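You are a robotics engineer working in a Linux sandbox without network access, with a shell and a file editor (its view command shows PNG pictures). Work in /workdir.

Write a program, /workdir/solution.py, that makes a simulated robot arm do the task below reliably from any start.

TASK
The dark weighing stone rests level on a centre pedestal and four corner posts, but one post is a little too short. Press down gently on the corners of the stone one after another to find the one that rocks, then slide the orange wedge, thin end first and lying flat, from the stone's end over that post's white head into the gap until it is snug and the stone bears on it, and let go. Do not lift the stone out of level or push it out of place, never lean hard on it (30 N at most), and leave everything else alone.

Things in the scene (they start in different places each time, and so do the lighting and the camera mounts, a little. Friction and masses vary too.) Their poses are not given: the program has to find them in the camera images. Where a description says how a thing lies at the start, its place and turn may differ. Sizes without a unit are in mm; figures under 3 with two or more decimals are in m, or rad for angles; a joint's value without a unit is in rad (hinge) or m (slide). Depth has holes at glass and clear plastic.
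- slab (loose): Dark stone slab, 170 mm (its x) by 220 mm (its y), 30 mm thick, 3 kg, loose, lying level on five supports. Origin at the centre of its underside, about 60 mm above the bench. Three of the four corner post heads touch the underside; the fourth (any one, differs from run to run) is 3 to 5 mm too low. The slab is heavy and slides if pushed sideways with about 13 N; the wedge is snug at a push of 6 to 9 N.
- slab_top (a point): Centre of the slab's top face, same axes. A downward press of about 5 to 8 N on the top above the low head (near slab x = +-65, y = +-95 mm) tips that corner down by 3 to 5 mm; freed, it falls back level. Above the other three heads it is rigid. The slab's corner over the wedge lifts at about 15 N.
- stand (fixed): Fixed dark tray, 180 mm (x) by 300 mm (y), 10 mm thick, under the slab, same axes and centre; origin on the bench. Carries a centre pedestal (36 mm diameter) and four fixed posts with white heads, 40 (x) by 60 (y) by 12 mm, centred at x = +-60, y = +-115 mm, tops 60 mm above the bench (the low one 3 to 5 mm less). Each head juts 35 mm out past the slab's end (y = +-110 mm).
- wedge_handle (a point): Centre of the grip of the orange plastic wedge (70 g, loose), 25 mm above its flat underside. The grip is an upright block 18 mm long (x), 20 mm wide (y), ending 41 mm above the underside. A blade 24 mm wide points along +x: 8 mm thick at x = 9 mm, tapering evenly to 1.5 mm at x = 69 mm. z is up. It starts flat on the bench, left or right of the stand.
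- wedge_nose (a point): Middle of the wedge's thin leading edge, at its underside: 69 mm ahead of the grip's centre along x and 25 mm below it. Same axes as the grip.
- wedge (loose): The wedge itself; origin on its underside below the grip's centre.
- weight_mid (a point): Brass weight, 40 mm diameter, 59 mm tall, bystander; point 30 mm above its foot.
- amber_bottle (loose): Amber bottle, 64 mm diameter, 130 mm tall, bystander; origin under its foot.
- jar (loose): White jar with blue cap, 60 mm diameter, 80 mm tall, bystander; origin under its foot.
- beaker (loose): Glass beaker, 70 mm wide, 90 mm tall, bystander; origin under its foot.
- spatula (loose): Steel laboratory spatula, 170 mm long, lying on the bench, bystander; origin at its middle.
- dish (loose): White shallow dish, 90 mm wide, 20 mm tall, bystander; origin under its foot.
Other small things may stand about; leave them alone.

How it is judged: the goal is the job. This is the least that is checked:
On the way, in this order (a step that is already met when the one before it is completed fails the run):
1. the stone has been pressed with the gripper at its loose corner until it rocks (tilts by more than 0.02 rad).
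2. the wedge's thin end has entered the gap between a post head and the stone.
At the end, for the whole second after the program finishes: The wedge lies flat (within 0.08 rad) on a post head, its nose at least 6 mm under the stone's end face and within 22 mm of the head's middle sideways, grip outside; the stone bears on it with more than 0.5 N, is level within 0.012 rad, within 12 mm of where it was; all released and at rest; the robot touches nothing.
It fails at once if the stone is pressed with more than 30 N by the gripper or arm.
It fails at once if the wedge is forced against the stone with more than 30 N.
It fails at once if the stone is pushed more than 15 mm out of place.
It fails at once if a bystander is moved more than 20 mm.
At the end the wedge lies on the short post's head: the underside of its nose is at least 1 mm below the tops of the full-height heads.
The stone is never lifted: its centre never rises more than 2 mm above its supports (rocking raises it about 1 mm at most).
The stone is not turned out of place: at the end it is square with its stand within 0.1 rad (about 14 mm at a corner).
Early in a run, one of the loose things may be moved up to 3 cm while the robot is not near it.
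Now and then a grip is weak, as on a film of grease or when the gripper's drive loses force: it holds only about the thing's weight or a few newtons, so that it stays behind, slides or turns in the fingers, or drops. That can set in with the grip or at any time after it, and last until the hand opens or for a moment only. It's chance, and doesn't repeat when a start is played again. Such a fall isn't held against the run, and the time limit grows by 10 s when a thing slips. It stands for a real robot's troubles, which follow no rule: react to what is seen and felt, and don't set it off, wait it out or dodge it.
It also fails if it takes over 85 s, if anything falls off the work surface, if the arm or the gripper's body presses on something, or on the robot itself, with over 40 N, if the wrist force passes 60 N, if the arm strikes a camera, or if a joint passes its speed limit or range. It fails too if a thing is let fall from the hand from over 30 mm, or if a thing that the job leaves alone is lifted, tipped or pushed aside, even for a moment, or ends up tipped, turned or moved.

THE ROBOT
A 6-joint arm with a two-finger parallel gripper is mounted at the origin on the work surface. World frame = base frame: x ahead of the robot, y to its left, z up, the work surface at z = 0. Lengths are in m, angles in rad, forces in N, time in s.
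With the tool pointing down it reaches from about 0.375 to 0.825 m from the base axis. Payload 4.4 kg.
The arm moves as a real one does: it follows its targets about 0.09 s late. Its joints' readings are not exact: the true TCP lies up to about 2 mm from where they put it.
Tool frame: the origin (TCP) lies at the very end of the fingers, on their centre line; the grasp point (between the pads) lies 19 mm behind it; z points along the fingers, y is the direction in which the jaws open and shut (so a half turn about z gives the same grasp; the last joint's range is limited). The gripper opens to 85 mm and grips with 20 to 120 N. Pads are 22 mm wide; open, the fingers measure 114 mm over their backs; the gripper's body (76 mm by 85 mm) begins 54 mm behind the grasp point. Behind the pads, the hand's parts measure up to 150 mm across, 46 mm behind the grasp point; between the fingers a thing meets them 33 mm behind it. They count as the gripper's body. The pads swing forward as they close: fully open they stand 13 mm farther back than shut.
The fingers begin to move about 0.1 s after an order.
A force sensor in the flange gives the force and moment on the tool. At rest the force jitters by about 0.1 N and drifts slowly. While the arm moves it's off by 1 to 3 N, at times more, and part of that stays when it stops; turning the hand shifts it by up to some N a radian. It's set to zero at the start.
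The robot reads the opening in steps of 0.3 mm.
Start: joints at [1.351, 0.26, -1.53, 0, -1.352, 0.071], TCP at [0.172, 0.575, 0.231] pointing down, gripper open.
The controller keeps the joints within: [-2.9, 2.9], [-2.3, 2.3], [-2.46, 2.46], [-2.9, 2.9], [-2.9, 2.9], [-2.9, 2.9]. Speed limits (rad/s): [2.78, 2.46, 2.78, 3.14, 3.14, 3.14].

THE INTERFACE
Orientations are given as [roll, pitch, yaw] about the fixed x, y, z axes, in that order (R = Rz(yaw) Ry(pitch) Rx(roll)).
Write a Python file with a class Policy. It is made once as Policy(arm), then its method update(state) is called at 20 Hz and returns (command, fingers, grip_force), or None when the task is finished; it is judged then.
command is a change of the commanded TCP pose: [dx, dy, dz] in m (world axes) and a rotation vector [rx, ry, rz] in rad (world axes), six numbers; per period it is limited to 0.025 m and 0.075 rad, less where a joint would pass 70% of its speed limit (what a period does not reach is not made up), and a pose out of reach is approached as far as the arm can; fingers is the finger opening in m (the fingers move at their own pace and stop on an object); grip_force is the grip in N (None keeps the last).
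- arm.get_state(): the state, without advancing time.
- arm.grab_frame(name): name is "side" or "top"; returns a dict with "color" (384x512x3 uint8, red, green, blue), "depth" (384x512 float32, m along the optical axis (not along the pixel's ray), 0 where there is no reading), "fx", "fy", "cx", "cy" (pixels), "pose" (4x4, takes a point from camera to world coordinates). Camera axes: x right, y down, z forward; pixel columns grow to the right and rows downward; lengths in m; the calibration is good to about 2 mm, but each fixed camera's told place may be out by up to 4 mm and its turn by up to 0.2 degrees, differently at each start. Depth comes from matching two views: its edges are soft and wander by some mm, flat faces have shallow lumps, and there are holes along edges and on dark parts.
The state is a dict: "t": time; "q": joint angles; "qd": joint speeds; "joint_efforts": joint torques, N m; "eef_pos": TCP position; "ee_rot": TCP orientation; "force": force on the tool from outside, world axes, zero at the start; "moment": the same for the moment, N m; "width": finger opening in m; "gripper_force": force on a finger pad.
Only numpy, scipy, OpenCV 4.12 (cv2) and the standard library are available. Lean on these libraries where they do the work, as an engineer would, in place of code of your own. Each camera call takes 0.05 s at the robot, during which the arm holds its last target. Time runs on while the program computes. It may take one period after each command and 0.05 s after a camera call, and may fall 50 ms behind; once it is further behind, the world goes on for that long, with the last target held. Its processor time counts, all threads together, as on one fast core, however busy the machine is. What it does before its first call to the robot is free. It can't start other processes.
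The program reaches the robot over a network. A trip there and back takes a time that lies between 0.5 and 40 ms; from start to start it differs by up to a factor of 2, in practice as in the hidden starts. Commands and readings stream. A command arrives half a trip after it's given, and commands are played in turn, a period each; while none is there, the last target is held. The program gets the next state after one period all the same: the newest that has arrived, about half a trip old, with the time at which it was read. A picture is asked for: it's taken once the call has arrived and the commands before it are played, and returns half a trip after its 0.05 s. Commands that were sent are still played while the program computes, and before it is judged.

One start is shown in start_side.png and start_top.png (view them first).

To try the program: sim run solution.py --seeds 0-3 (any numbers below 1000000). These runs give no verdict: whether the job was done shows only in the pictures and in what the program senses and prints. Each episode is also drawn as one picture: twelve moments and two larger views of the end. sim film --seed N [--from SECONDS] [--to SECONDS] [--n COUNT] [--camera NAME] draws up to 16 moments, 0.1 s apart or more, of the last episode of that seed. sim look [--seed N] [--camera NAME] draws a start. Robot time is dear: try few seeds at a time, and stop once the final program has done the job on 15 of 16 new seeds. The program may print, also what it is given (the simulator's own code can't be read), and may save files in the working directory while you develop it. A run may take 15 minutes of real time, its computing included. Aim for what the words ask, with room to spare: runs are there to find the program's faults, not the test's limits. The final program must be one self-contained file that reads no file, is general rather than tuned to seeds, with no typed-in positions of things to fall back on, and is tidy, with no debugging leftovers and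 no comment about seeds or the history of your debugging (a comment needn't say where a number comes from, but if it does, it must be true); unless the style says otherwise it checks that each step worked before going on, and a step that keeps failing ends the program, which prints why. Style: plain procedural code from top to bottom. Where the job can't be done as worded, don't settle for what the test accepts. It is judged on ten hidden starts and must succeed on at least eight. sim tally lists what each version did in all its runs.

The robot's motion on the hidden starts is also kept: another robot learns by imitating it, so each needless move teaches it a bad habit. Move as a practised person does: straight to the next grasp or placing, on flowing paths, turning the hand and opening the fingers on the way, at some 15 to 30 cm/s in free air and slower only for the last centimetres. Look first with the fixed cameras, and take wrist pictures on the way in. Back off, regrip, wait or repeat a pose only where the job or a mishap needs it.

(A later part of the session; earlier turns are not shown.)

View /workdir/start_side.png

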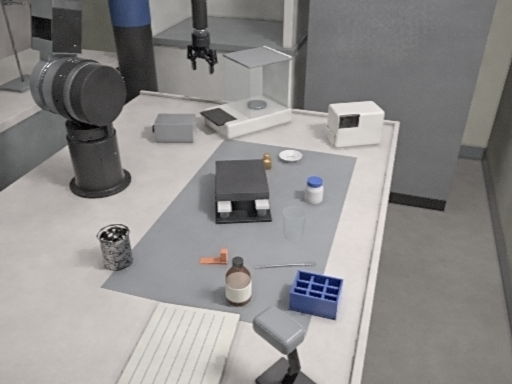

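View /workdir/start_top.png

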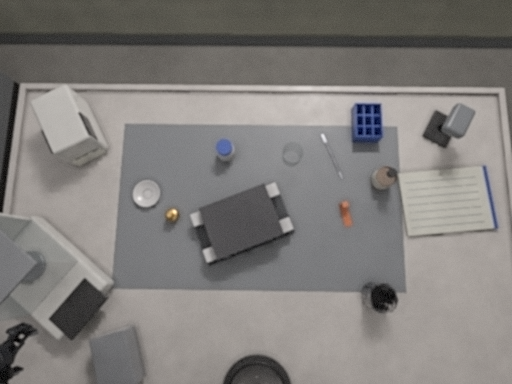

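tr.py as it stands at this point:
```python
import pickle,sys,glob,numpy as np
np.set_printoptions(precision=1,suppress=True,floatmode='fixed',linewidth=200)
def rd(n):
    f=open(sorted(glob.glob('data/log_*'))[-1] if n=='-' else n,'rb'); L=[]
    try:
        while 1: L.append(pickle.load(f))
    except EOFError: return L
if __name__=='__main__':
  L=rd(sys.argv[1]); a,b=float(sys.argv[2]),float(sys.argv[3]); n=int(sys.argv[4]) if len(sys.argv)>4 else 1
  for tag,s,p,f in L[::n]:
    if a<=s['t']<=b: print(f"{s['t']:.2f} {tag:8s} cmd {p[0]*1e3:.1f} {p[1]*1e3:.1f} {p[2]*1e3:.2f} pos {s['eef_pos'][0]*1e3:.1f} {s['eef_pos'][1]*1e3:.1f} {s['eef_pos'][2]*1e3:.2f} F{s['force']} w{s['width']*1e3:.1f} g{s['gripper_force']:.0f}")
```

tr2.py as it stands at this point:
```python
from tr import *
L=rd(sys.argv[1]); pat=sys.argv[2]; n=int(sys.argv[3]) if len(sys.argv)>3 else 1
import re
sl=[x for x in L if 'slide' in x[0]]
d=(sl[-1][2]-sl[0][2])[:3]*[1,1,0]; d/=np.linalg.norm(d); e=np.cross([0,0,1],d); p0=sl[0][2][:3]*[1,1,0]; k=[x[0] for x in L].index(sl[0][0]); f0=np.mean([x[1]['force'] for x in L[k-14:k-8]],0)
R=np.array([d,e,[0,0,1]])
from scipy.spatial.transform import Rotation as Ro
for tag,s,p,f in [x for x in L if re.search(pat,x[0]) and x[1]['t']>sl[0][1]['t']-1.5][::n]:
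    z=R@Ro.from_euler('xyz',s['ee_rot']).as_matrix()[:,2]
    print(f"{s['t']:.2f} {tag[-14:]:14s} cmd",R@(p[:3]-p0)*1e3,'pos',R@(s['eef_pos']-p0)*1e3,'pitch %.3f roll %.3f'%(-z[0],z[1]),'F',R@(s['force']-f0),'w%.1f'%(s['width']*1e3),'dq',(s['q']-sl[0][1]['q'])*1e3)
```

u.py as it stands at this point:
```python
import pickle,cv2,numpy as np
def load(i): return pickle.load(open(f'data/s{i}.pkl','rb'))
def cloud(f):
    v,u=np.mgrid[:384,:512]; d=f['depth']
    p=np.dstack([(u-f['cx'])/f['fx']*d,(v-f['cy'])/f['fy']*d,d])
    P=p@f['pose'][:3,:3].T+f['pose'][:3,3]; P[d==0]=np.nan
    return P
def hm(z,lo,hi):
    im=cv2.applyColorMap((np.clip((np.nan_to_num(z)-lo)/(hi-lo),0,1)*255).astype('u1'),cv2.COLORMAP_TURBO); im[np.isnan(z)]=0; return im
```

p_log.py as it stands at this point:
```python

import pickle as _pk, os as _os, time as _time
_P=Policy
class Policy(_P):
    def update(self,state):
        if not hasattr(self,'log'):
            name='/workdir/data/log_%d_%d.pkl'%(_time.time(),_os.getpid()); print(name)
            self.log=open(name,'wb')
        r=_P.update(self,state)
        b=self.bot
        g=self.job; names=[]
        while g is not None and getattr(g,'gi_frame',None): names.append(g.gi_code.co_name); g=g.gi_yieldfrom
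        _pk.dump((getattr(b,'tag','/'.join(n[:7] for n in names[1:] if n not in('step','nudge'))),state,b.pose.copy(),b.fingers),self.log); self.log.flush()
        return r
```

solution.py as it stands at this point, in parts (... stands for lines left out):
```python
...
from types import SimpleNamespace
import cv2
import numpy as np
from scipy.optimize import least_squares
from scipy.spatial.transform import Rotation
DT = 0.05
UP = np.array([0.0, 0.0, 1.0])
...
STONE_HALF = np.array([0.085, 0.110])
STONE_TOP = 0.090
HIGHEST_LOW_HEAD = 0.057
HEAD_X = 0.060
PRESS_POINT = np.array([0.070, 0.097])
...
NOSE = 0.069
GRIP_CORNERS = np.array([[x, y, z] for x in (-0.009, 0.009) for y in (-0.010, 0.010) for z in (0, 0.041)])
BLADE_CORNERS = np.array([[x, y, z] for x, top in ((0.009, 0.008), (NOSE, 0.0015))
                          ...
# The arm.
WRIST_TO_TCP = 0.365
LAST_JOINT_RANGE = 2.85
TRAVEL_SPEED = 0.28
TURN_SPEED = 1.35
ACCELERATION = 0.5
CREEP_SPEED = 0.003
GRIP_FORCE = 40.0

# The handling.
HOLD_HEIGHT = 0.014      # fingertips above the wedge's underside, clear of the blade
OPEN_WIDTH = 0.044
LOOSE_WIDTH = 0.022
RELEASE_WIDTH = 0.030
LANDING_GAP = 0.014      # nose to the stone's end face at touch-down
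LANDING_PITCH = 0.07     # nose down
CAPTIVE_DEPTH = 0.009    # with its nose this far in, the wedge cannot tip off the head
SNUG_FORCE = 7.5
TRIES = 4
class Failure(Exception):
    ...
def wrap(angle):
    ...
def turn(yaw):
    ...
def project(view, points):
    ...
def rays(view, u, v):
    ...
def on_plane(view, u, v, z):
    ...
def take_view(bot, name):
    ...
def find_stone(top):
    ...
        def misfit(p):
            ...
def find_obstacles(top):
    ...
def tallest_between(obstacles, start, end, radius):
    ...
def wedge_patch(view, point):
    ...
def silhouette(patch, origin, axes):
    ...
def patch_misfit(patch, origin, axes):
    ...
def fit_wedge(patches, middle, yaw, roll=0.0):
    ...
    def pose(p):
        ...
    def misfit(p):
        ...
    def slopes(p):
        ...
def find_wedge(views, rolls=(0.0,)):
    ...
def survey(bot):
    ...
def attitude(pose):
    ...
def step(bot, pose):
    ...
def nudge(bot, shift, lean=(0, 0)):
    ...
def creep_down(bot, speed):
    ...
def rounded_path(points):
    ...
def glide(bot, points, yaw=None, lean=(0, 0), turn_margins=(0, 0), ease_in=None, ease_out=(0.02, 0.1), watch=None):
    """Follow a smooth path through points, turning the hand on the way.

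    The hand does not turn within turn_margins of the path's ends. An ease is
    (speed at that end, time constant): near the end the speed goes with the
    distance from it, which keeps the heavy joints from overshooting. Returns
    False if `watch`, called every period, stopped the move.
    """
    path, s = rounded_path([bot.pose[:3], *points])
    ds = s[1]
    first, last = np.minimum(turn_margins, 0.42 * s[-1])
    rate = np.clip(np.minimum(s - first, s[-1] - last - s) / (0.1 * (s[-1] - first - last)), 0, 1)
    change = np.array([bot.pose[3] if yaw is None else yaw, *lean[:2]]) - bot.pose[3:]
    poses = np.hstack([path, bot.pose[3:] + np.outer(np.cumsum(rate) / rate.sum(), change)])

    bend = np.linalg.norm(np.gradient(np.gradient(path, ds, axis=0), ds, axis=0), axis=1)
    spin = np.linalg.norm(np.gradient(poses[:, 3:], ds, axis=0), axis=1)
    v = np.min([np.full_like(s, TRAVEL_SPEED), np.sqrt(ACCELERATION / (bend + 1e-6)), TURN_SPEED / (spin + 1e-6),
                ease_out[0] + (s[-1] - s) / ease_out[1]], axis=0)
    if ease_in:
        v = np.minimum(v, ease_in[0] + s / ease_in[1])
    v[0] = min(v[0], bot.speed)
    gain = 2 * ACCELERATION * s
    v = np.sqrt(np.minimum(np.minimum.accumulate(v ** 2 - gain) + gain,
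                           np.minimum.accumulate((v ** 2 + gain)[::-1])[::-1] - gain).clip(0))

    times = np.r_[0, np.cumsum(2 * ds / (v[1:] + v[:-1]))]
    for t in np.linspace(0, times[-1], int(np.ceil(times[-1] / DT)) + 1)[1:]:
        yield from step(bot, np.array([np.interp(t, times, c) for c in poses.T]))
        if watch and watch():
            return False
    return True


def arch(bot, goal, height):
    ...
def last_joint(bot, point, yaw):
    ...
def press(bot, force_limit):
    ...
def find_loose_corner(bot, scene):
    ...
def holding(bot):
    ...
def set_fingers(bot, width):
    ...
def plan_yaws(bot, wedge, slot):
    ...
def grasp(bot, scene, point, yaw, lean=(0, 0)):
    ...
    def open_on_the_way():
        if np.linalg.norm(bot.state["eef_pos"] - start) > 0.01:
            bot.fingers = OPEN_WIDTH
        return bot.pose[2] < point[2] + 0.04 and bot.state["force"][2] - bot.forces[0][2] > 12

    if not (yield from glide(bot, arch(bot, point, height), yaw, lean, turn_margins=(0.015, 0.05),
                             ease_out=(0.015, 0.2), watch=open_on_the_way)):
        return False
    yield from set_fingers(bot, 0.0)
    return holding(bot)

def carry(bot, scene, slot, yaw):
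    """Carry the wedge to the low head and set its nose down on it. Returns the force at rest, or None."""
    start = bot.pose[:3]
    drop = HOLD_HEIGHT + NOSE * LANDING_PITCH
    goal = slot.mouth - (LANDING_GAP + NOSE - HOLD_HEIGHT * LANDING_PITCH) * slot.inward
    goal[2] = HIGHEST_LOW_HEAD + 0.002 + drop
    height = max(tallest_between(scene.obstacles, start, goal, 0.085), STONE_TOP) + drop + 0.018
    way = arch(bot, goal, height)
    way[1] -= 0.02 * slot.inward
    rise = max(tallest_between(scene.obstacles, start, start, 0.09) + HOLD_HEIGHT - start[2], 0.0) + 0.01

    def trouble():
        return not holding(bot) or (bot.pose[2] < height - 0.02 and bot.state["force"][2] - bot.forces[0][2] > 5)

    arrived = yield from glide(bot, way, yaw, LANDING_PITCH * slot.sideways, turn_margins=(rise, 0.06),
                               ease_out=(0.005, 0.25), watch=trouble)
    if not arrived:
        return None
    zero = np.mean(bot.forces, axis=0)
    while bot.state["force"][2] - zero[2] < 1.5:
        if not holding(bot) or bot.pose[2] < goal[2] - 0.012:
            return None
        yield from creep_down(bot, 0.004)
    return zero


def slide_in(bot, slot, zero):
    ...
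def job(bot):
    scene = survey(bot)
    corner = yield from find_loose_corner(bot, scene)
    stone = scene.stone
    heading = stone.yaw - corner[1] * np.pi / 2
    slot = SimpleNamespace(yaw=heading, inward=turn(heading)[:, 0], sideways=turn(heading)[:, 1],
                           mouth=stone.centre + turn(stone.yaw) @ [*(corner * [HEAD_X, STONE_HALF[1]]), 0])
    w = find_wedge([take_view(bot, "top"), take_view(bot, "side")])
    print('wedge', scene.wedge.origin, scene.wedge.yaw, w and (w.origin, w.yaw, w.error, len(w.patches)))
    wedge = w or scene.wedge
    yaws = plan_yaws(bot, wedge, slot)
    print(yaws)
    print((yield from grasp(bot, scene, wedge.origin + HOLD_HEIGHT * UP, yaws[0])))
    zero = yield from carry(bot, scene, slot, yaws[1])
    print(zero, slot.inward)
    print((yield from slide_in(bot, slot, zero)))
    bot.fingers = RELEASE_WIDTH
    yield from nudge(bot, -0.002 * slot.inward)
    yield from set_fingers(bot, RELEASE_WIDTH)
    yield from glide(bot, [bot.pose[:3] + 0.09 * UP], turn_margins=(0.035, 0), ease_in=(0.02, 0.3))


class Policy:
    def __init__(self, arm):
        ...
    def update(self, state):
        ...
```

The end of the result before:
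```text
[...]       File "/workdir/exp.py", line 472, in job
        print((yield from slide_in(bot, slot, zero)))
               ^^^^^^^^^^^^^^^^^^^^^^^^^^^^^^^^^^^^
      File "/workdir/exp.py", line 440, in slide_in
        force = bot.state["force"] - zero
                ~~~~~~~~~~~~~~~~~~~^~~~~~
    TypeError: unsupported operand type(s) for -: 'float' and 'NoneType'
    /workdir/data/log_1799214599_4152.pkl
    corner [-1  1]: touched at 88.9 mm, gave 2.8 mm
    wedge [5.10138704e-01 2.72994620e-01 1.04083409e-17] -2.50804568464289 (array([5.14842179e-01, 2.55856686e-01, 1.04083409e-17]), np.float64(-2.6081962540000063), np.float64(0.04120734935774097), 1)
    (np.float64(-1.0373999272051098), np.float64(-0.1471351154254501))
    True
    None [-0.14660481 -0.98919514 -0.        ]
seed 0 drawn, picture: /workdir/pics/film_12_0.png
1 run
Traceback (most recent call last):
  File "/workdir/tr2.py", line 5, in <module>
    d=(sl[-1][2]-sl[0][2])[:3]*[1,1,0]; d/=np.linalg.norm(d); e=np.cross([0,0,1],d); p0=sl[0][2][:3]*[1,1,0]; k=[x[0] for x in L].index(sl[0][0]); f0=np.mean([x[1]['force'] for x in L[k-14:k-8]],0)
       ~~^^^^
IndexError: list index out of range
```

```bash
cd /workdir; python3 tr.py - 5.9 10
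```

View /workdir/pics/film_12_0.png

```text
5.91 find_lo/press/creep_d cmd 511.6 45.1 86.97 pos 511.7 45.5 88.26 F[-0.2 -3.1  6.7] w-0.0 g3
5.96 find_lo/press/creep_d cmd 511.6 45.1 86.85 pos 511.7 45.5 88.17 F[-1.6 -2.8  7.3] w-0.0 g4
6.01 find_lo/press/creep_d cmd 511.6 45.1 86.73 pos 511.7 45.5 88.08 F[-2.0 -2.6  8.1] w-0.0 g4
6.06 find_lo/press/creep_d cmd 511.6 45.1 86.61 pos 511.8 45.5 88.00 F[-1.9 -3.1  7.8] w-0.0 g4
6.11 find_lo/press/creep_d cmd 511.6 45.1 86.49 pos 511.8 45.5 87.90 F[-1.7 -3.0  8.1] w-0.0 g4
6.16 find_lo/press/creep_d cmd 511.6 45.1 86.38 pos 511.9 45.5 87.81 F[-2.0 -3.5  8.3] w-0.0 g4
6.21 find_lo/press/creep_d cmd 511.6 45.1 86.27 pos 511.8 45.5 87.72 F[-2.4 -3.0  8.1] w-0.0 g4
6.26 find_lo/press/creep_d cmd 511.6 45.1 86.17 pos 511.9 45.5 87.63 F[-2.6 -3.5  8.3] w-0.0 g4
6.31 find_lo/press/creep_d cmd 511.6 45.1 86.07 pos 512.0 45.5 87.56 F[-2.5 -3.4  7.9] w-0.0 g4
6.36 find_lo/press/creep_d cmd 511.6 45.1 85.97 pos 512.0 45.5 87.47 F[-1.4 -3.3  7.7] w-0.0 g4
6.41 find_lo/press/creep_d cmd 511.6 45.1 85.85 pos 511.9 45.5 87.24 F[-0.5 -1.5  8.3] w-0.0 g4
6.46 find_lo/press/creep_d cmd 511.6 45.1 85.73 pos 511.8 45.5 86.98 F[0.3 0.2 8.3] w-0.0 g4
6.51 find_lo/press/creep_d cmd 511.6 45.1 85.61 pos 511.8 45.5 86.79 F[ 0.4 -0.1  8.2] w-0.0 g4
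6.56 find_lo/press/creep_d cmd 511.6 45.1 85.49 pos 511.8 45.5 86.68 F[0.3 0.2 8.4] w-0.0 g4
6.61 find_lo/press/creep_d cmd 511.6 45.1 85.37 pos 511.8 45.5 86.60 F[0.0 1.0 8.7] w-0.0 g4
6.66 find_lo/press/creep_d cmd 511.6 45.1 85.25 pos 511.8 45.5 86.53 F[-0.1 -0.0  8.8] w-0.0 g4
6.71 find_lo/press/creep_d cmd 511.6 45.1 85.13 pos 511.8 45.5 86.43 F[-0.8  0.5  8.9] w-0.0 g5
6.76 find_lo/press/creep_d cmd 511.6 45.1 85.01 pos 511.8 45.5 86.32 F[-1.0 -0.6  8.8] w-0.0 g4
6.81 find_lo/press/creep_d cmd 511.6 45.1 84.89 pos 511.8 45.5 86.24 F[-1.0 -0.3  8.8] w-0.0 g5
6.86 find_lo/press/creep_d cmd 511.6 45.1 84.77 pos 511.8 45.5 86.14 F[ 0.0 -1.0  8.5] w-0.0 g4
6.91 find_lo/press cmd 511.6 45.1 86.27 pos 511.8 45.5 86.04 F[-2.0 -0.3  9.1] w-0.0 g5
6.96 grasp/glide cmd 511.6 45.2 88.34 pos 511.8 45.5 85.95 F[-1.6 -0.0  8.9] w-0.0 g5
7.12 grasp/glide cmd 511.6 45.4 91.60 pos 511.8 45.5 85.97 F[-1.6 -0.1  9.1] w-0.0 g5
7.17 grasp/glide cmd 511.6 46.2 96.00 pos 511.8 45.5 85.96 F[-1.6 -0.1  9.1] w-0.0 g5
7.22 grasp/glide cmd 511.7 48.1 101.32 pos 511.7 45.5 86.07 F[ 4.4 -0.0  6.4] w-0.0 g3
7.27 grasp/glide cmd 511.7 51.1 106.43 pos 510.3 45.2 86.86 F[ 7.1 -4.1  4.1] w-0.0 g2
7.32 grasp/glide cmd 511.8 55.1 110.91 pos 507.6 44.7 88.70 F[ 7.0 -5.2  2.7] w-0.0 g2
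7.37 grasp/glide cmd 511.8 60.3 114.84 pos 505.0 45.2 92.13 F[ 3.7 -5.5 -0.8] w-0.0 g0
7.42 grasp/glide cmd 512.0 66.9 118.20 pos 504.6 47.7 97.56 F[ 2.2 -5.6 -0.5] w0.0 g0
7.47 grasp/glide cmd 512.1 75.0 120.91 pos 506.4 52.3 104.25 F[ 3.0 -4.8 -0.4] w0.0 g0
7.52 grasp/glide cmd 512.2 84.5 122.84 pos 508.8 58.5 110.80 F[ 4.2 -5.7  0.1] w0.0 g0
7.57 grasp/glide cmd 512.4 95.4 123.93 pos 510.5 65.9 116.23 F[ 4.4 -5.4 -0.6] w5.9 g0
7.62 grasp/glide cmd 512.6 107.5 124.20 pos 511.6 74.6 120.12 F[ 3.8 -6.2 -0.3] w13.3 g0
7.67 grasp/glide cmd 512.8 120.9 124.20 pos 512.2 84.6 122.85 F[ 2.6 -6.1 -0.9] w20.7 g0
7.72 grasp/glide cmd 513.0 134.6 124.20 pos 512.8 96.0 125.02 F[ 3.5 -5.7 -0.2] w28.3 g0
7.77 grasp/glide cmd 513.2 148.3 124.20 pos 513.3 108.6 126.41 F[ 2.8 -5.9  0.6] w35.7 g0
7.82 grasp/glide cmd 513.4 162.0 124.20 pos 513.5 122.1 127.03 F[ 4.2 -5.4 -0.3] w42.8 g0
7.87 grasp/glide cmd 513.6 175.7 124.20 pos 513.6 136.0 127.07 F[ 4.0 -6.5  1.2] w44.0 g0
7.92 grasp/glide cmd 513.8 188.6 124.20 pos 513.6 150.0 126.72 F[ 2.9 -4.1  1.7] w44.0 g0
7.97 grasp/glide cmd 514.0 200.2 124.12 pos 513.6 163.8 126.19 F[ 3.2 -6.8  0.4] w44.0 g0
8.02 grasp/glide cmd 514.1 210.6 123.17 pos 513.7 177.3 125.64 F[ 2.5 -8.3 -0.7] w44.0 g0
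8.07 grasp/glide cmd 514.3 219.6 121.22 pos 513.8 190.0 125.10 F[ 2.1 -5.6 -0.1] w44.0 g0
8.12 grasp/glide cmd 514.4 227.4 118.39 pos 514.2 201.7 124.45 F[ 2.0 -6.8  0.7] w44.0 g0
8.17 grasp/glide cmd 514.5 234.0 114.74 pos 514.5 212.0 123.35 F[ 1.5 -7.4  0.7] w44.0 g0
8.22 grasp/glide cmd 514.6 239.7 110.29 pos 514.2 220.5 121.51 F[ 1.9 -6.7  0.8] w44.0 g0
8.27 grasp/glide cmd 514.7 244.5 105.00 pos 513.2 227.4 118.80 F[ 3.4 -7.6  0.0] w44.0 g0
8.32 grasp/glide cmd 514.7 248.5 98.79 pos 512.8 233.4 115.11 F[ 2.0 -8.6  0.6] w44.0 g0
8.37 grasp/glide cmd 514.8 251.7 91.54 pos 513.2 238.9 110.56 F[ 1.8 -9.6  0.1] w44.0 g0
8.42 grasp/glide cmd 514.8 254.1 83.08 pos 513.4 243.3 105.15 F[ 1.7 -8.4  1.1] w44.0 g0
8.47 grasp/glide cmd 514.8 255.5 73.27 pos 513.6 247.1 98.85 F[ 1.1 -8.6  0.4] w44.0 g0
8.52 grasp/glide cmd 514.8 255.9 62.77 pos 514.1 250.2 91.76 F[ 1.0 -7.3  0.4] w44.0 g0
8.57 grasp/glide cmd 514.8 255.9 53.35 pos 515.5 253.0 84.16 F[ 2.6 -9.0 -0.8] w44.0 g0
8.62 grasp/glide cmd 514.8 255.9 45.14 pos 517.4 255.3 76.00 F[  2.1 -10.0  -0.6] w44.0 g0
8.67 grasp/glide cmd 514.8 255.9 38.12 pos 519.1 256.6 67.27 F[ 2.3 -9.3 -0.8] w44.0 g0
8.72 grasp/glide cmd 514.8 255.9 32.31 pos 519.5 256.8 57.99 F[ 2.6 -8.9  1.4] w44.0 g0
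8.77 grasp/glide cmd 514.8 255.9 27.68 pos 518.9 256.5 48.86 F[ 3.8 -8.6 -0.5] w44.0 g0
8.82 grasp/glide cmd 514.8 255.9 24.05 pos 517.9 255.8 40.38 F[ 2.0 -8.1 -1.6] w44.0 g0
8.87 grasp/glide cmd 514.8 255.9 21.22 pos 516.6 255.1 33.06 F[ 1.2 -8.7 -1.6] w44.0 g0
8.92 grasp/glide cmd 514.8 255.9 19.00 pos 515.5 254.5 27.28 F[ 1.4 -9.0  0.1] w44.0 g0
8.97 grasp/glide cmd 514.8 255.9 17.26 pos 514.9 254.4 23.11 F[ 1.1 -9.9  0.4] w44.0 g0
9.02 grasp/glide cmd 514.8 255.9 15.90 pos 514.7 254.7 20.40 F[ 1.5 -9.0 -0.0] w44.0 g0
9.07 grasp/glide cmd 514.8 255.9 14.83 pos 515.0 255.3 18.83 F[ 1.3 -9.2 -0.2] w44.0 g0
9.12 grasp/glide cmd 514.8 255.9 14.00 pos 515.4 255.9 17.97 F[ 1.5 -9.2  0.0] w44.0 g0
9.17 grasp/set_fin cmd 514.8 255.9 14.00 pos 515.9 256.4 17.48 F[ 1.9 -8.8 -0.1] w44.0 g0
9.22 grasp/set_fin cmd 514.8 255.9 14.00 pos 516.2 256.8 17.11 F[ 1.7 -9.2 -0.1] w44.0 g0
9.27 grasp/set_fin cmd 514.8 255.9 14.00 pos 516.3 256.9 16.81 F[ 2.1 -8.8  0.3] w44.0 g0
9.32 grasp/set_fin cmd 514.8 255.9 14.00 pos 516.3 257.0 16.60 F[ 1.8 -8.8 -0.1] w38.1 g0
9.37 grasp/set_fin cmd 514.8 255.9 14.00 pos 516.2 256.9 16.43 F[ 2.1 -8.8  0.0] w30.7 g0
9.42 grasp/set_fin cmd 514.8 255.9 14.00 pos 516.0 256.8 16.21 F[ 2.0 -8.8  0.2] w23.3 g0
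9.47 grasp/set_fin cmd 514.8 255.9 14.00 pos 515.8 256.7 15.97 F[-0.6 -8.6 16.1] w17.4 g39
9.52 carry/glide cmd 514.8 255.9 14.62 pos 515.7 256.6 15.93 F[ 2.1 -6.2 29.3] w17.4 g41
```

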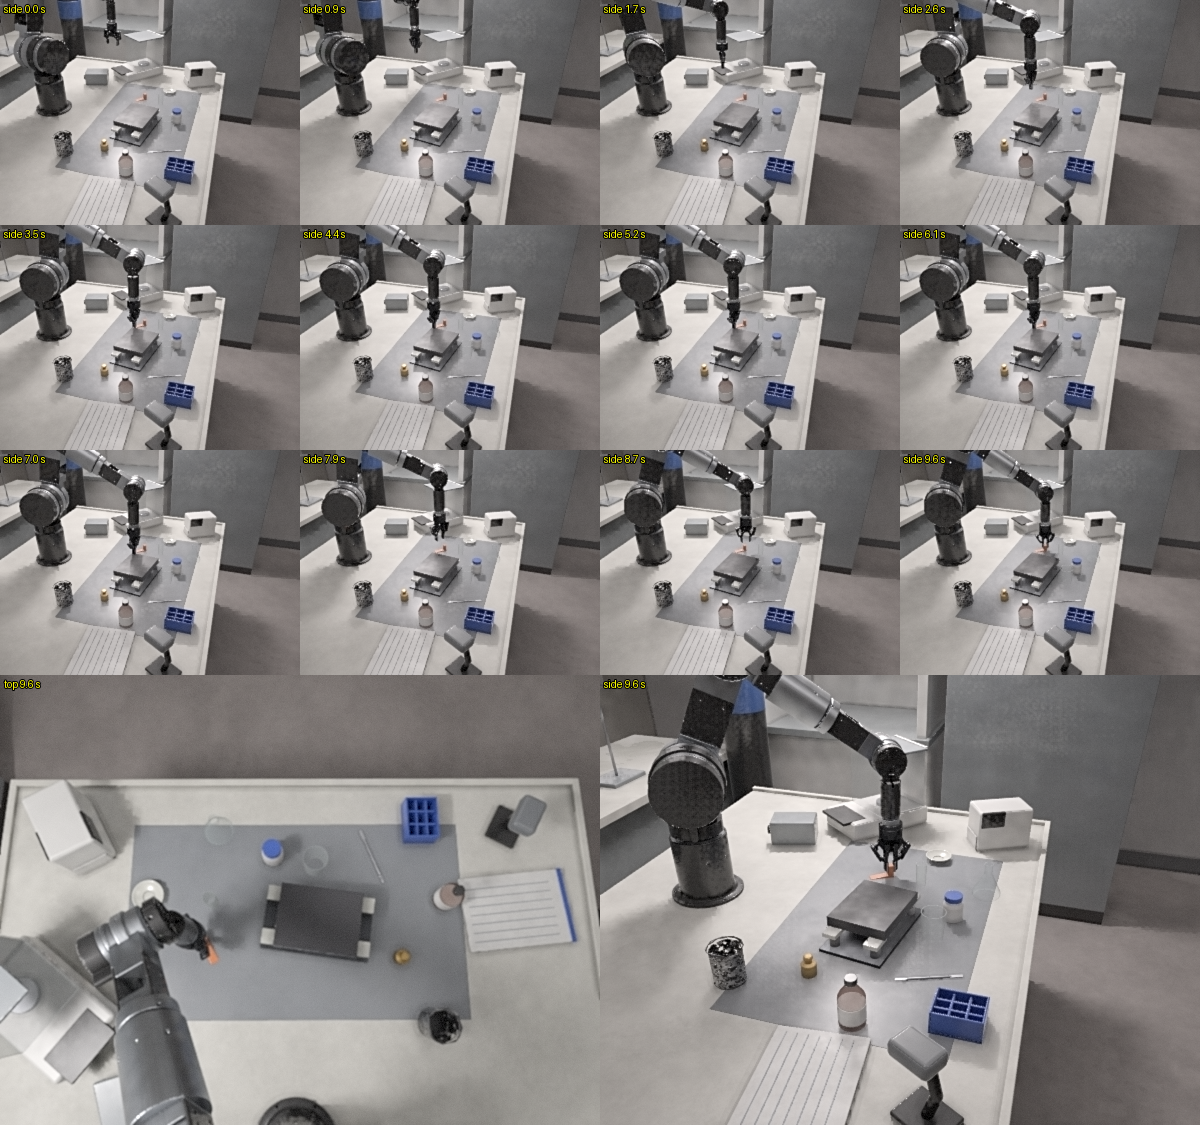

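```bash
cd /workdir; cat > p_log.py <<'E'

import pickle as _pk, os as _os, time as _time
_P=Policy
class _Arm:
    def __init__(s,a): s.a=a; s.n=0; s.name='/workdir/data/log_%d_%d'%(_time.time(),_os.getpid())
    def grab_frame(s,n):
        f=s.a.grab_frame(n); _pk.dump((n,f),open(s.name.replace('log_','fr_')+'_%02d.pkl'%s.n,'wb')); s.n+=1; return f
class Policy(_P):
    def update(self,state):
        if not hasattr(self,'log'):
            self.arm=_Arm(self.arm); print(self.arm.name)
            self.log=open(self.arm.name+'.pkl','wb')
        r=_P.update(self,state)
        b=self.bot
        g=self.job; names=[]
        while g is not None and getattr(g,'gi_frame',None): names.append(g.gi_code.co_name); g=g.gi_yieldfrom
        _pk.dump(('/'.join(n[:7] for n in names[1:] if n not in('step','nudge')),state,b.pose.copy(),b.fingers),self.log); self.log.flush()
        return r
E
python3 - <<'E'
s=open('solution.py').read()
s=s.replace('''        return False
    yield from set_fingers(bot, 0.0)
''','''        return False
    bot.fingers = 0.0
    yield from nudge(bot, (bot.state["eef_pos"][2] - 0.001 - bot.pose[2]) * UP)
    yield from set_fingers(bot, 0.0)
''').replace("GRIP_FORCE = 40.0","GRIP_FORCE = 30.0")
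s=s.replace('''    drop = HOLD_HEIGHT + NOSE''','''    drop = bot.state["eef_pos"][2] + NOSE''')
s=s.replace('''(bot.pose[2] < height - 0.02 and bot.state["force"][2] - bot.forces[0][2] > 5)''','''(landing() and bot.state["force"][2] - bot.forces[0][2] > 5)''')
s=s.replace('''    def trouble():''','''    def landing():
        return np.linalg.norm(bot.pose[:3] - goal) < 0.035

    def trouble():''')
s=s.replace("wedge = w or scene.wedge","wedge = scene.wedge").replace("HOLD_HEIGHT * UP, yaws[0]","(HOLD_HEIGHT - 0.002) * UP, yaws[0]")
open('solution.py','w').write(s)
E
cat solution.py p_log.py > exp.py; sim run exp.py --seeds 0; python3 tr.py - 9.1 9.8;  python3 tr2.py - . 2
```

```text
seed 0: ran (18.77 s)
  peaks (forces smoothed over 0.04 s; joint_speed as a share of its limit): {'wrist_N': 11.63, 'joint_speed': 0.49}
  printed:
    /workdir/data/log_1799214639_4865
    corner [-1  1]: touched at 88.9 mm, gave 2.8 mm
    wedge [5.10138704e-01 2.72994620e-01 1.04083409e-17] -2.50804568464289 (array([5.14950384e-01, 2.56214643e-01, 1.04083409e-17]), np.float64(-2.575810209291711), np.float64(0.04203603676426411), 1)
    (np.float64(-0.9372493578479935), np.float64(-0.1471351154254501))
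    True
    [ 4.04397199 -4.95061918 -0.55669683] [-0.14660481 -0.98919514 -0.        ]
    0.024448365523058842
seed 0 drawn, picture: /workdir/pics/film_13_0.png
1 run
9.12 grasp/glide cmd 510.1 273.0 12.84 pos 510.4 272.4 17.05 F[ 1.8 -8.9 -0.1] w44.0 g0
9.17 grasp/glide cmd 510.1 273.0 12.00 pos 510.8 273.0 16.07 F[ 2.4 -8.5 -0.2] w44.0 g0
9.22 grasp    cmd 510.1 273.0 14.49 pos 511.1 273.5 15.49 F[ 2.1 -8.9 -0.1] w44.0 g0
9.27 grasp/set_fin cmd 510.1 273.0 14.49 pos 511.3 273.9 15.08 F[ 2.8 -8.3  0.2] w44.0 g0
9.32 grasp/set_fin cmd 510.1 273.0 14.49 pos 511.2 273.9 15.00 F[ 2.3 -8.4  0.2] w44.0 g0
9.37 grasp/set_fin cmd 510.1 273.0 14.49 pos 511.2 273.9 14.97 F[  0.2 -10.1   0.8] w38.1 g0
9.42 grasp/set_fin cmd 510.1 273.0 14.49 pos 511.1 273.9 14.95 F[ 2.2 -8.5  0.2] w30.7 g0
9.47 grasp/set_fin cmd 510.1 273.0 14.49 pos 511.1 273.9 14.92 F[ 2.0 -8.8  0.4] w23.3 g0
9.52 grasp/set_fin cmd 510.1 273.0 14.49 pos 511.1 273.9 14.96 F[ 0.5 -9.0  7.0] w17.1 g29
9.57 carry/glide cmd 510.1 273.0 15.09 pos 511.1 273.9 14.95 F[ 0.9 -8.4 10.2] w17.1 g29
9.62 carry/glide cmd 510.1 273.0 16.91 pos 511.1 273.9 14.95 F[ 0.9 -8.5  9.9] w17.1 g29
9.67 carry/glide cmd 510.1 273.0 19.93 pos 511.1 273.9 14.95 F[ 0.6 -8.6  9.9] w17.1 g29
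9.72 carry/glide cmd 510.1 273.0 24.17 pos 511.1 273.9 14.96 F[ 0.8 -8.6  8.5] w17.1 g29
9.77 carry/glide cmd 510.1 273.0 29.61 pos 510.6 273.5 15.36 F[ 2.5 -7.9 -1.0] w17.1 g29
11.57 carry/glide    cmd [-1.7  0.0 82.3] pos [-3.1 -1.3 84.2] pitch 0.067 roll -0.004 F [ 0.1 -0.2 -0.2] w17.1 dq [  4.8  -9.2   7.8  -1.7 -21.5   5.7]
11.67 carry/glide    cmd [-1.3  0.0 80.8] pos [-2.7 -0.1 83.4] pitch 0.069 roll -0.001 F [ 0.6 -0.1  0.4] w17.1 dq [  3.1  -9.1   6.0  -1.3 -15.9   3.8]
11.77 carry/glide    cmd [-1.0 -0.0 79.7] pos [-2.2  0.4 82.7] pitch 0.070 roll 0.001 F [0.6 0.0 0.1] w17.1 dq [  1.8  -9.1   4.4  -0.9 -12.2   2.5]
11.87 carry/glide    cmd [-0.8  0.0 79.0] pos [-1.8  0.7 82.1] pitch 0.071 roll 0.002 F [ 0.5 -0.2  0.2] w17.1 dq [ 0.9 -9.1  3.1 -0.7 -9.7  1.6]
11.97 carry/creep_d  cmd [-0.7 -0.0 78.8] pos [-1.5  0.7 81.3] pitch 0.071 roll 0.002 F [ 0.2  0.3 -0.1] w17.1 dq [ 0.4 -8.2  2.3 -0.5 -8.0  1.0]
12.07 carry/creep_d  cmd [-0.7 -0.0 78.5] pos [-1.2  0.3 80.1] pitch 0.070 roll 0.001 F [ 0.5  0.4 -0.2] w17.1 dq [ 0.1 -6.4  1.9 -0.4 -7.1  0.7]
12.17 carry/creep_d  cmd [-0.7 -0.0 78.1] pos [-1.0  0.1 79.2] pitch 0.070 roll 0.000 F [ 0.4  0.2 -0.2] w17.1 dq [-0.0 -4.9  1.7 -0.4 -6.6  0.6]
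12.27 carry/creep_d  cmd [-0.7 -0.0 77.7] pos [-1.0  0.0 78.7] pitch 0.070 roll -0.000 F [ 0.4 -0.0 -0.0] w17.1 dq [-0.0 -4.0  1.6 -0.3 -5.8  0.5]
12.37 carry/creep_d  cmd [-0.7 -0.0 77.3] pos [-1.0  0.1 78.4] pitch 0.070 roll -0.000 F [0.1 0.1 0.0] w17.1 dq [ 0.0 -3.7  1.3 -0.3 -5.1  0.5]
12.47 carry/creep_d  cmd [-0.7 -0.0 76.9] pos [-1.1  0.1 78.0] pitch 0.070 roll 0.000 F [-0.1 -0.2  0.3] w17.1 dq [ 0.0 -3.3  1.1 -0.2 -4.3  0.4]
12.57 carry/creep_d  cmd [-0.7 -0.0 76.5] pos [-1.1  0.1 77.7] pitch 0.070 roll 0.000 F [-0.2  0.0  0.0] w17.1 dq [ 0.0 -2.8  0.9 -0.2 -3.5  0.3]
12.67 carry/creep_d  cmd [-0.7 -0.0 76.1] pos [-1.0  0.1 77.2] pitch 0.070 roll 0.000 F [ 0.4 -0.2  0.1] w17.1 dq [-0.0 -2.1  0.6 -0.1 -2.7  0.2]
12.77 carry/creep_d  cmd [-0.7 -0.0 75.7] pos [-1.0  0.0 76.8] pitch 0.070 roll -0.000 F [0.2 0.1 0.2] w17.1 dq [ 0.0 -1.4  0.4 -0.1 -2.0  0.2]
12.87 carry/creep_d  cmd [-0.7 -0.0 75.3] pos [-1.0  0.0 76.3] pitch 0.070 roll -0.000 F [0.2 0.1 0.2] w17.1 dq [-0.0 -0.8  0.2 -0.1 -1.2  0.1]
12.97 carry/creep_d  cmd [-0.7 -0.0 74.9] pos [-1.0  0.0 75.9] pitch 0.070 roll -0.000 F [0.1 0.3 1.4] w17.1 dq [ 0.0 -0.2  0.0 -0.0 -0.4  0.0]
13.07 slide_i        cmd [ 0.7  0.0 74.5] pos [-1.1  0.1 75.6] pitch 0.070 roll 0.000 F [-0.7  0.4  2.4] w17.1 dq [-0.0  0.2 -0.1  0.0  0.3 -0.0]
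13.17 slide_i        cmd [ 2.1  0.0 74.3] pos [-1.0 -0.1 75.3] pitch 0.070 roll -0.000 F [-0.9  0.4  3.9] w17.1 dq [ 0.0  0.6 -0.3  0.0  0.5 -0.0]
13.27 slide_i        cmd [ 3.5  0.0 74.1] pos [-0.7 -0.4 74.9] pitch 0.069 roll -0.001 F [-1.9  0.1  4.8] w17.1 dq [ 0.0  0.8 -0.9 -0.2  0.5  0.9]
13.37 slide_i        cmd [ 4.9  0.0 73.9] pos [ 1.3  0.1 74.8] pitch 0.064 roll 0.000 F [-1.0 -0.0  3.5] w17.1 dq [-0.0  0.9 -1.6 -7.0  0.5  4.3]
13.47 slide_i        cmd [ 6.3  0.0 73.6] pos [ 3.1  0.5 74.5] pitch 0.059 roll 0.001 F [-1.2 -0.6  3.5] w17.1 dq [ -0.0   1.1  -2.5 -12.6   0.5   7.0]
13.57 slide_i        cmd [ 7.7  0.0 73.4] pos [ 4.7  0.8 74.3] pitch 0.054 roll 0.002 F [-1.2 -0.5  2.9] w17.1 dq [  0.0   1.4  -3.1 -17.8   0.5   9.6]
13.67 slide_i        cmd [ 9.1  0.0 73.1] pos [ 6.2  1.1 74.0] pitch 0.050 roll 0.003 F [-0.8  0.2  2.9] w17.1 dq [ -0.0   1.8  -3.7 -22.5   0.5  12.0]
13.77 slide_i        cmd [10.5  0.0 72.8] pos [ 7.6  1.4 73.7] pitch 0.047 roll 0.004 F [-0.9  0.0  3.5] w17.1 dq [ -0.0   2.1  -4.3 -27.0   0.5  14.3]
13.87 slide_i        cmd [11.9  0.0 72.6] pos [ 9.4  0.9 73.5] pitch 0.042 roll 0.002 F [-0.8 -0.2  3.1] w17.1 dq [ -0.0   2.5  -4.8 -31.5  -1.9  16.6]
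13.97 slide_i        cmd [13.3  0.0 72.3] pos [11.0  0.6 73.2] pitch 0.037 roll 0.001 F [-0.8 -0.5  3.4] w17.1 dq [ -0.0   2.8  -5.5 -35.7  -3.4  18.8]
14.07 slide_i        cmd [14.7  0.0 72.0] pos [12.5  0.4 72.9] pitch 0.033 roll 0.001 F [-1.4  0.1  3.1] w17.1 dq [ -0.0   3.0  -6.1 -39.9  -4.6  21.1]
14.17 slide_i        cmd [16.1  0.0 71.8] pos [14.0  0.3 72.7] pitch 0.029 roll 0.001 F [-1.3 -0.0  3.0] w17.1 dq [ -0.0   3.4  -6.7 -44.1  -5.6  23.3]
14.27 slide_i        cmd [17.5  0.0 71.5] pos [15.4  0.2 72.4] pitch 0.025 roll 0.000 F [-0.4 -0.1  2.7] w17.1 dq [ -0.0   3.7  -7.4 -48.2  -6.5  25.5]
14.37 slide_i        cmd [18.9  0.0 71.2] pos [16.8  0.2 72.1] pitch 0.021 roll 0.000 F [-0.9 -0.1  3.0] w17.1 dq [ -0.0   4.1  -8.0 -52.4  -7.2  27.6]
14.47 slide_i        cmd [20.3  0.0 70.9] pos [18.3  0.2 71.9] pitch 0.018 roll 0.000 F [-0.8  0.4  3.3] w17.1 dq [  0.0   4.4  -8.6 -56.5  -7.8  29.8]
14.57 slide_i        cmd [21.7  0.0 70.7] pos [19.7  0.2 71.6] pitch 0.014 roll 0.000 F [-0.6  0.2  3.3] w17.1 dq [  0.0   4.8  -9.2 -60.6  -8.5  32.0]
14.67 slide_i        cmd [23.1  0.0 70.4] pos [21.1  0.1 71.3] pitch 0.010 roll 0.000 F [-0.8  0.2  3.3] w17.1 dq [  0.0   5.1  -9.9 -64.7  -9.2  34.1]
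14.77 slide_i        cmd [23.8  0.0 70.4] pos [22.4  0.3 71.2] pitch 0.006 roll 0.000 F [-2.6  0.1  7.1] w17.1 dq [  0.0   5.4 -10.3 -68.6  -9.6  36.2]
14.87 slide_i        cmd [24.8  0.0 70.4] pos [23.4  0.2 71.1] pitch 0.004 roll 0.000 F [ 0.3 -0.1  0.4] w21.5 dq [ -0.0   5.6 -10.7 -71.5 -10.4  37.7]
14.97 slide_i        cmd [26.2  0.0 70.3] pos [24.4 -0.1 70.8] pitch 0.001 roll -0.000 F [-0.2 -0.1  1.1] w22.1 dq [ -0.0   5.8 -11.5 -74.0 -11.1  39.1]
15.07 slide_i        cmd [27.6  0.0 70.3] pos [25.8 -0.1 70.7] pitch -0.003 roll -0.001 F [-0.2 -0.2  1.0] w22.1 dq [ -0.0   5.9 -12.0 -78.0 -12.1  41.2]
15.17 slide_i        cmd [29.0  0.0 70.2] pos [27.1 -0.0 70.7] pitch -0.007 roll -0.000 F [-0.3 -0.6  0.9] w22.1 dq [ -0.0   5.9 -12.4 -82.1 -13.1  43.3]
15.27 slide_i        cmd [30.4  0.0 70.2] pos [28.5  0.1 70.8] pitch -0.010 roll -0.000 F [-0.1  0.0  0.8] w22.1 dq [ -0.0   5.9 -12.8 -86.2 -14.1  45.4]
15.37 slide_i        cmd [31.8  0.0 70.2] pos [29.8  0.1 70.8] pitch -0.014 roll -0.000 F [0.1 0.1 0.5] w22.1 dq [  0.0   5.9 -13.3 -90.2 -15.1  47.5]
15.47 slide_i        cmd [33.2  0.0 70.1] pos [31.2  0.1 70.8] pitch -0.018 roll 0.000 F [-0.0 -0.1  0.5] w22.1 dq [  0.0   5.9 -13.9 -94.3 -16.1  49.7]
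15.57 slide_i        cmd [34.6  0.0 70.1] pos [32.6  0.1 70.8] pitch -0.022 roll 0.000 F [0.2 0.2 0.6] w22.1 dq [ -0.0   5.9 -14.4 -98.4 -17.1  51.8]
15.67 slide_i        cmd [36.0  0.0 70.0] pos [34.0  0.2 70.8] pitch -0.026 roll 0.000 F [-0.2  0.7  0.3] w22.1 dq [  -0.0    5.9  -14.9 -102.4  -18.1   53.9]
15.77 slide_i        cmd [37.4 -0.0 70.0] pos [35.4  0.2 70.9] pitch -0.029 roll 0.000 F [-0.2  0.4  0.8] w22.1 dq [  -0.0    5.9  -15.4 -106.5  -19.1   56.0]
15.87 slide_i        cmd [38.8 -0.0 70.0] pos [36.8  0.2 70.9] pitch -0.033 roll 0.000 F [-0.7  0.1  0.6] w22.1 dq [   0.0    6.0  -16.0 -110.5  -20.2   58.1]
15.97 slide_i        cmd [39.9 -0.0 69.9] pos [38.2  0.1 70.5] pitch -0.037 roll 0.000 F [-1.9 -0.1  1.1] w22.1 dq [   0.0    6.6  -16.5 -114.5  -21.1   60.1]
16.07 slide_i        cmd [40.6  0.0 69.9] pos [39.2  0.0 70.2] pitch -0.040 roll -0.000 F [-5.0 -0.3  3.4] w22.1 dq [   0.0    7.3  -16.9 -117.4  -21.6   61.8]
16.22 set_fin        cmd [38.9  0.0 69.9] pos [40.0  0.2 70.3] pitch -0.042 roll -0.000 F [-8.0 -1.0  3.2] w22.1 dq [   0.0    7.4  -17.0 -120.0  -22.2   63.6]
16.32 set_fin        cmd [38.9  0.0 69.9] pos [40.7 -0.1 70.1] pitch -0.044 roll -0.001 F [ 0.1 -0.0  1.0] w28.0 dq [  -0.0    7.9  -17.0 -121.7  -23.5   66.8]
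16.42 glide          cmd [38.9  0.0 71.7] pos [41.1 -0.3 69.6] pitch -0.046 roll -0.002 F [ 0.7 -0.2  0.7] w30.1 dq [  -0.0    9.0  -17.0 -122.4  -23.8   67.2]
16.52 glide          cmd [38.9  0.0 74.7] pos [41.3 -1.0 69.6] pitch -0.046 roll -0.004 F [-0.2 -0.2  0.9] w30.1 dq [   0.2    9.1  -17.0 -122.4  -25.8   67.2]
16.62 glide          cmd [38.9  0.0 78.8] pos [41.5 -3.0 69.6] pitch -0.049 roll -0.009 F [0.5 0.0 0.1] w30.1 dq [   1.5    9.0  -17.0 -122.4  -31.2   67.2]
16.72 glide          cmd [38.9  0.0 84.6] pos [41.8 -4.9 71.2] pitch -0.051 roll -0.013 F [-0.5 -0.2 -0.0] w30.1 dq [   2.6    6.2  -17.0 -122.4  -38.5   67.2]
16.82 glide          cmd [38.9  0.0 92.7] pos [41.9 -5.5 76.6] pitch -0.051 roll -0.013 F [0.2 0.1 0.2] w30.1 dq [   3.2   -2.5  -15.7 -122.4  -48.9   67.2]
16.92 glide          cmd [ 38.9   0.0 103.8] pos [40.9 -3.3 86.7] pitch -0.049 roll -0.007 F [ 0.6  0.2 -0.7] w30.1 dq [   3.4  -16.1   -9.3 -122.4  -63.2   67.2]
17.02 glide          cmd [ 38.9   0.0 119.3] pos [39.9 -1.0 99.6] pitch -0.047 roll -0.002 F [ 0.6 -0.1  0.8] w30.1 dq [   3.5  -32.5   -0.1 -122.4  -83.0   65.2]
17.12 glide          cmd [ 38.9   0.0 136.4] pos [ 38.5  -0.4 114.3] pitch -0.043 roll 0.000 F [-0.3  0.3  1.6] w30.1 dq [   3.3  -52.1    9.5 -118.4 -108.1   56.1]
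17.22 glide          cmd [ 38.9   0.0 148.9] pos [ 36.2  -1.2 131.3] pitch -0.026 roll -0.000 F [ 0.4 -0.0 -0.5] w30.1 dq [  -2.6  -77.3   19.3 -100.8 -136.1   40.2]
17.32 glide          cmd [ 38.9   0.0 156.5] pos [ 36.6   0.8 148.6] pitch -0.010 roll 0.006 F [ 0.4 -0.5  0.9] w30.1 dq [ -12.9 -102.5   29.2  -87.6 -159.1   27.2]
17.42 glide          cmd [ 38.9   0.0 159.9] pos [ 37.4   2.3 160.4] pitch 0.000 roll 0.010 F [ 0.6 -0.3  0.2] w30.1 dq [ -20.7 -118.7   36.7  -79.1 -174.5   19.0]
```

View /workdir/pics/film_13_0.png

```bash
cd /workdir; cat > vf.py <<'E'
import sys,glob,pickle
from u import hm
from solution import *
def views(tag,ks):
    out=[]
    for k in ks:
        n,f=pickle.load(open(f'data/fr_{tag}_{k:02d}.pkl','rb'))
        bot=SimpleNamespace(arm=SimpleNamespace(grab_frame=lambda _:f),camera_shift={n:np.zeros(3)}); out.append(take_view(bot,n))
    return out
def show(vs,pt,w=None):
    rows=[]
    for v in vs:
        u,vv=project(v,np.array(pt)).astype(int); sl=np.s_[max(vv-35,0):max(vv-35,0)+70,max(u-35,0):max(u-35,0)+70]
        r=[v['color'][sl][...,::-1],hm(v['red'][sl],0,.2),hm(v['height'][sl],-.01,.15)]
        rows.append(cv2.resize(np.hstack(r),None,fx=5,fy=5,interpolation=0))
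    cv2.imwrite('a.png',np.vstack(rows))
if __name__=='__main__':
    vs=views(sys.argv[1],eval(sys.argv[2])); show(vs,eval(sys.argv[3]))
    for v in vs:
        w=find_wedge([v]); print(v['name'],w and (w.origin,w.yaw,w.error))
E
python3 vf.py 1799214639_4865 0,1,2,3 .5,.26,0
```

View /workdir/a.png

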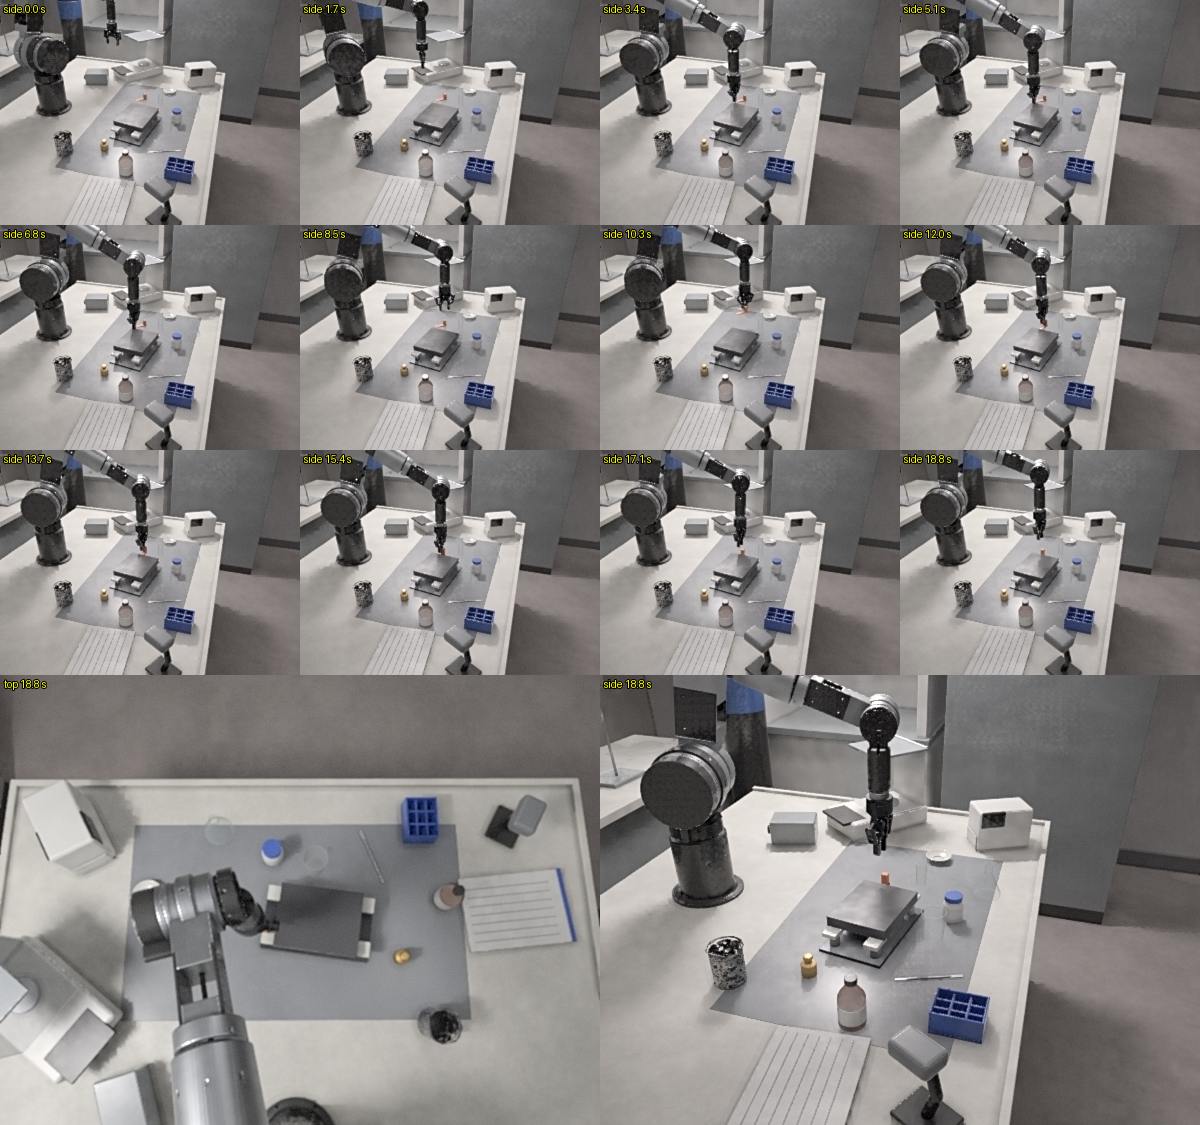

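```text
top (array([5.13599150e-01, 2.74142780e-01, 1.04083409e-17]), np.float64(-2.520944390358298), np.float64(0.018463414606634157))
side (array([5.07706237e-01, 2.75596360e-01, 1.04083409e-17]), np.float64(-2.5716634666903797), np.float64(0.04155053802419542))
top None
side (array([5.10743077e-01, 2.58181311e-01, 1.04083409e-17]), np.float64(-2.575810209291711), np.float64(0.04203603676426411))
```

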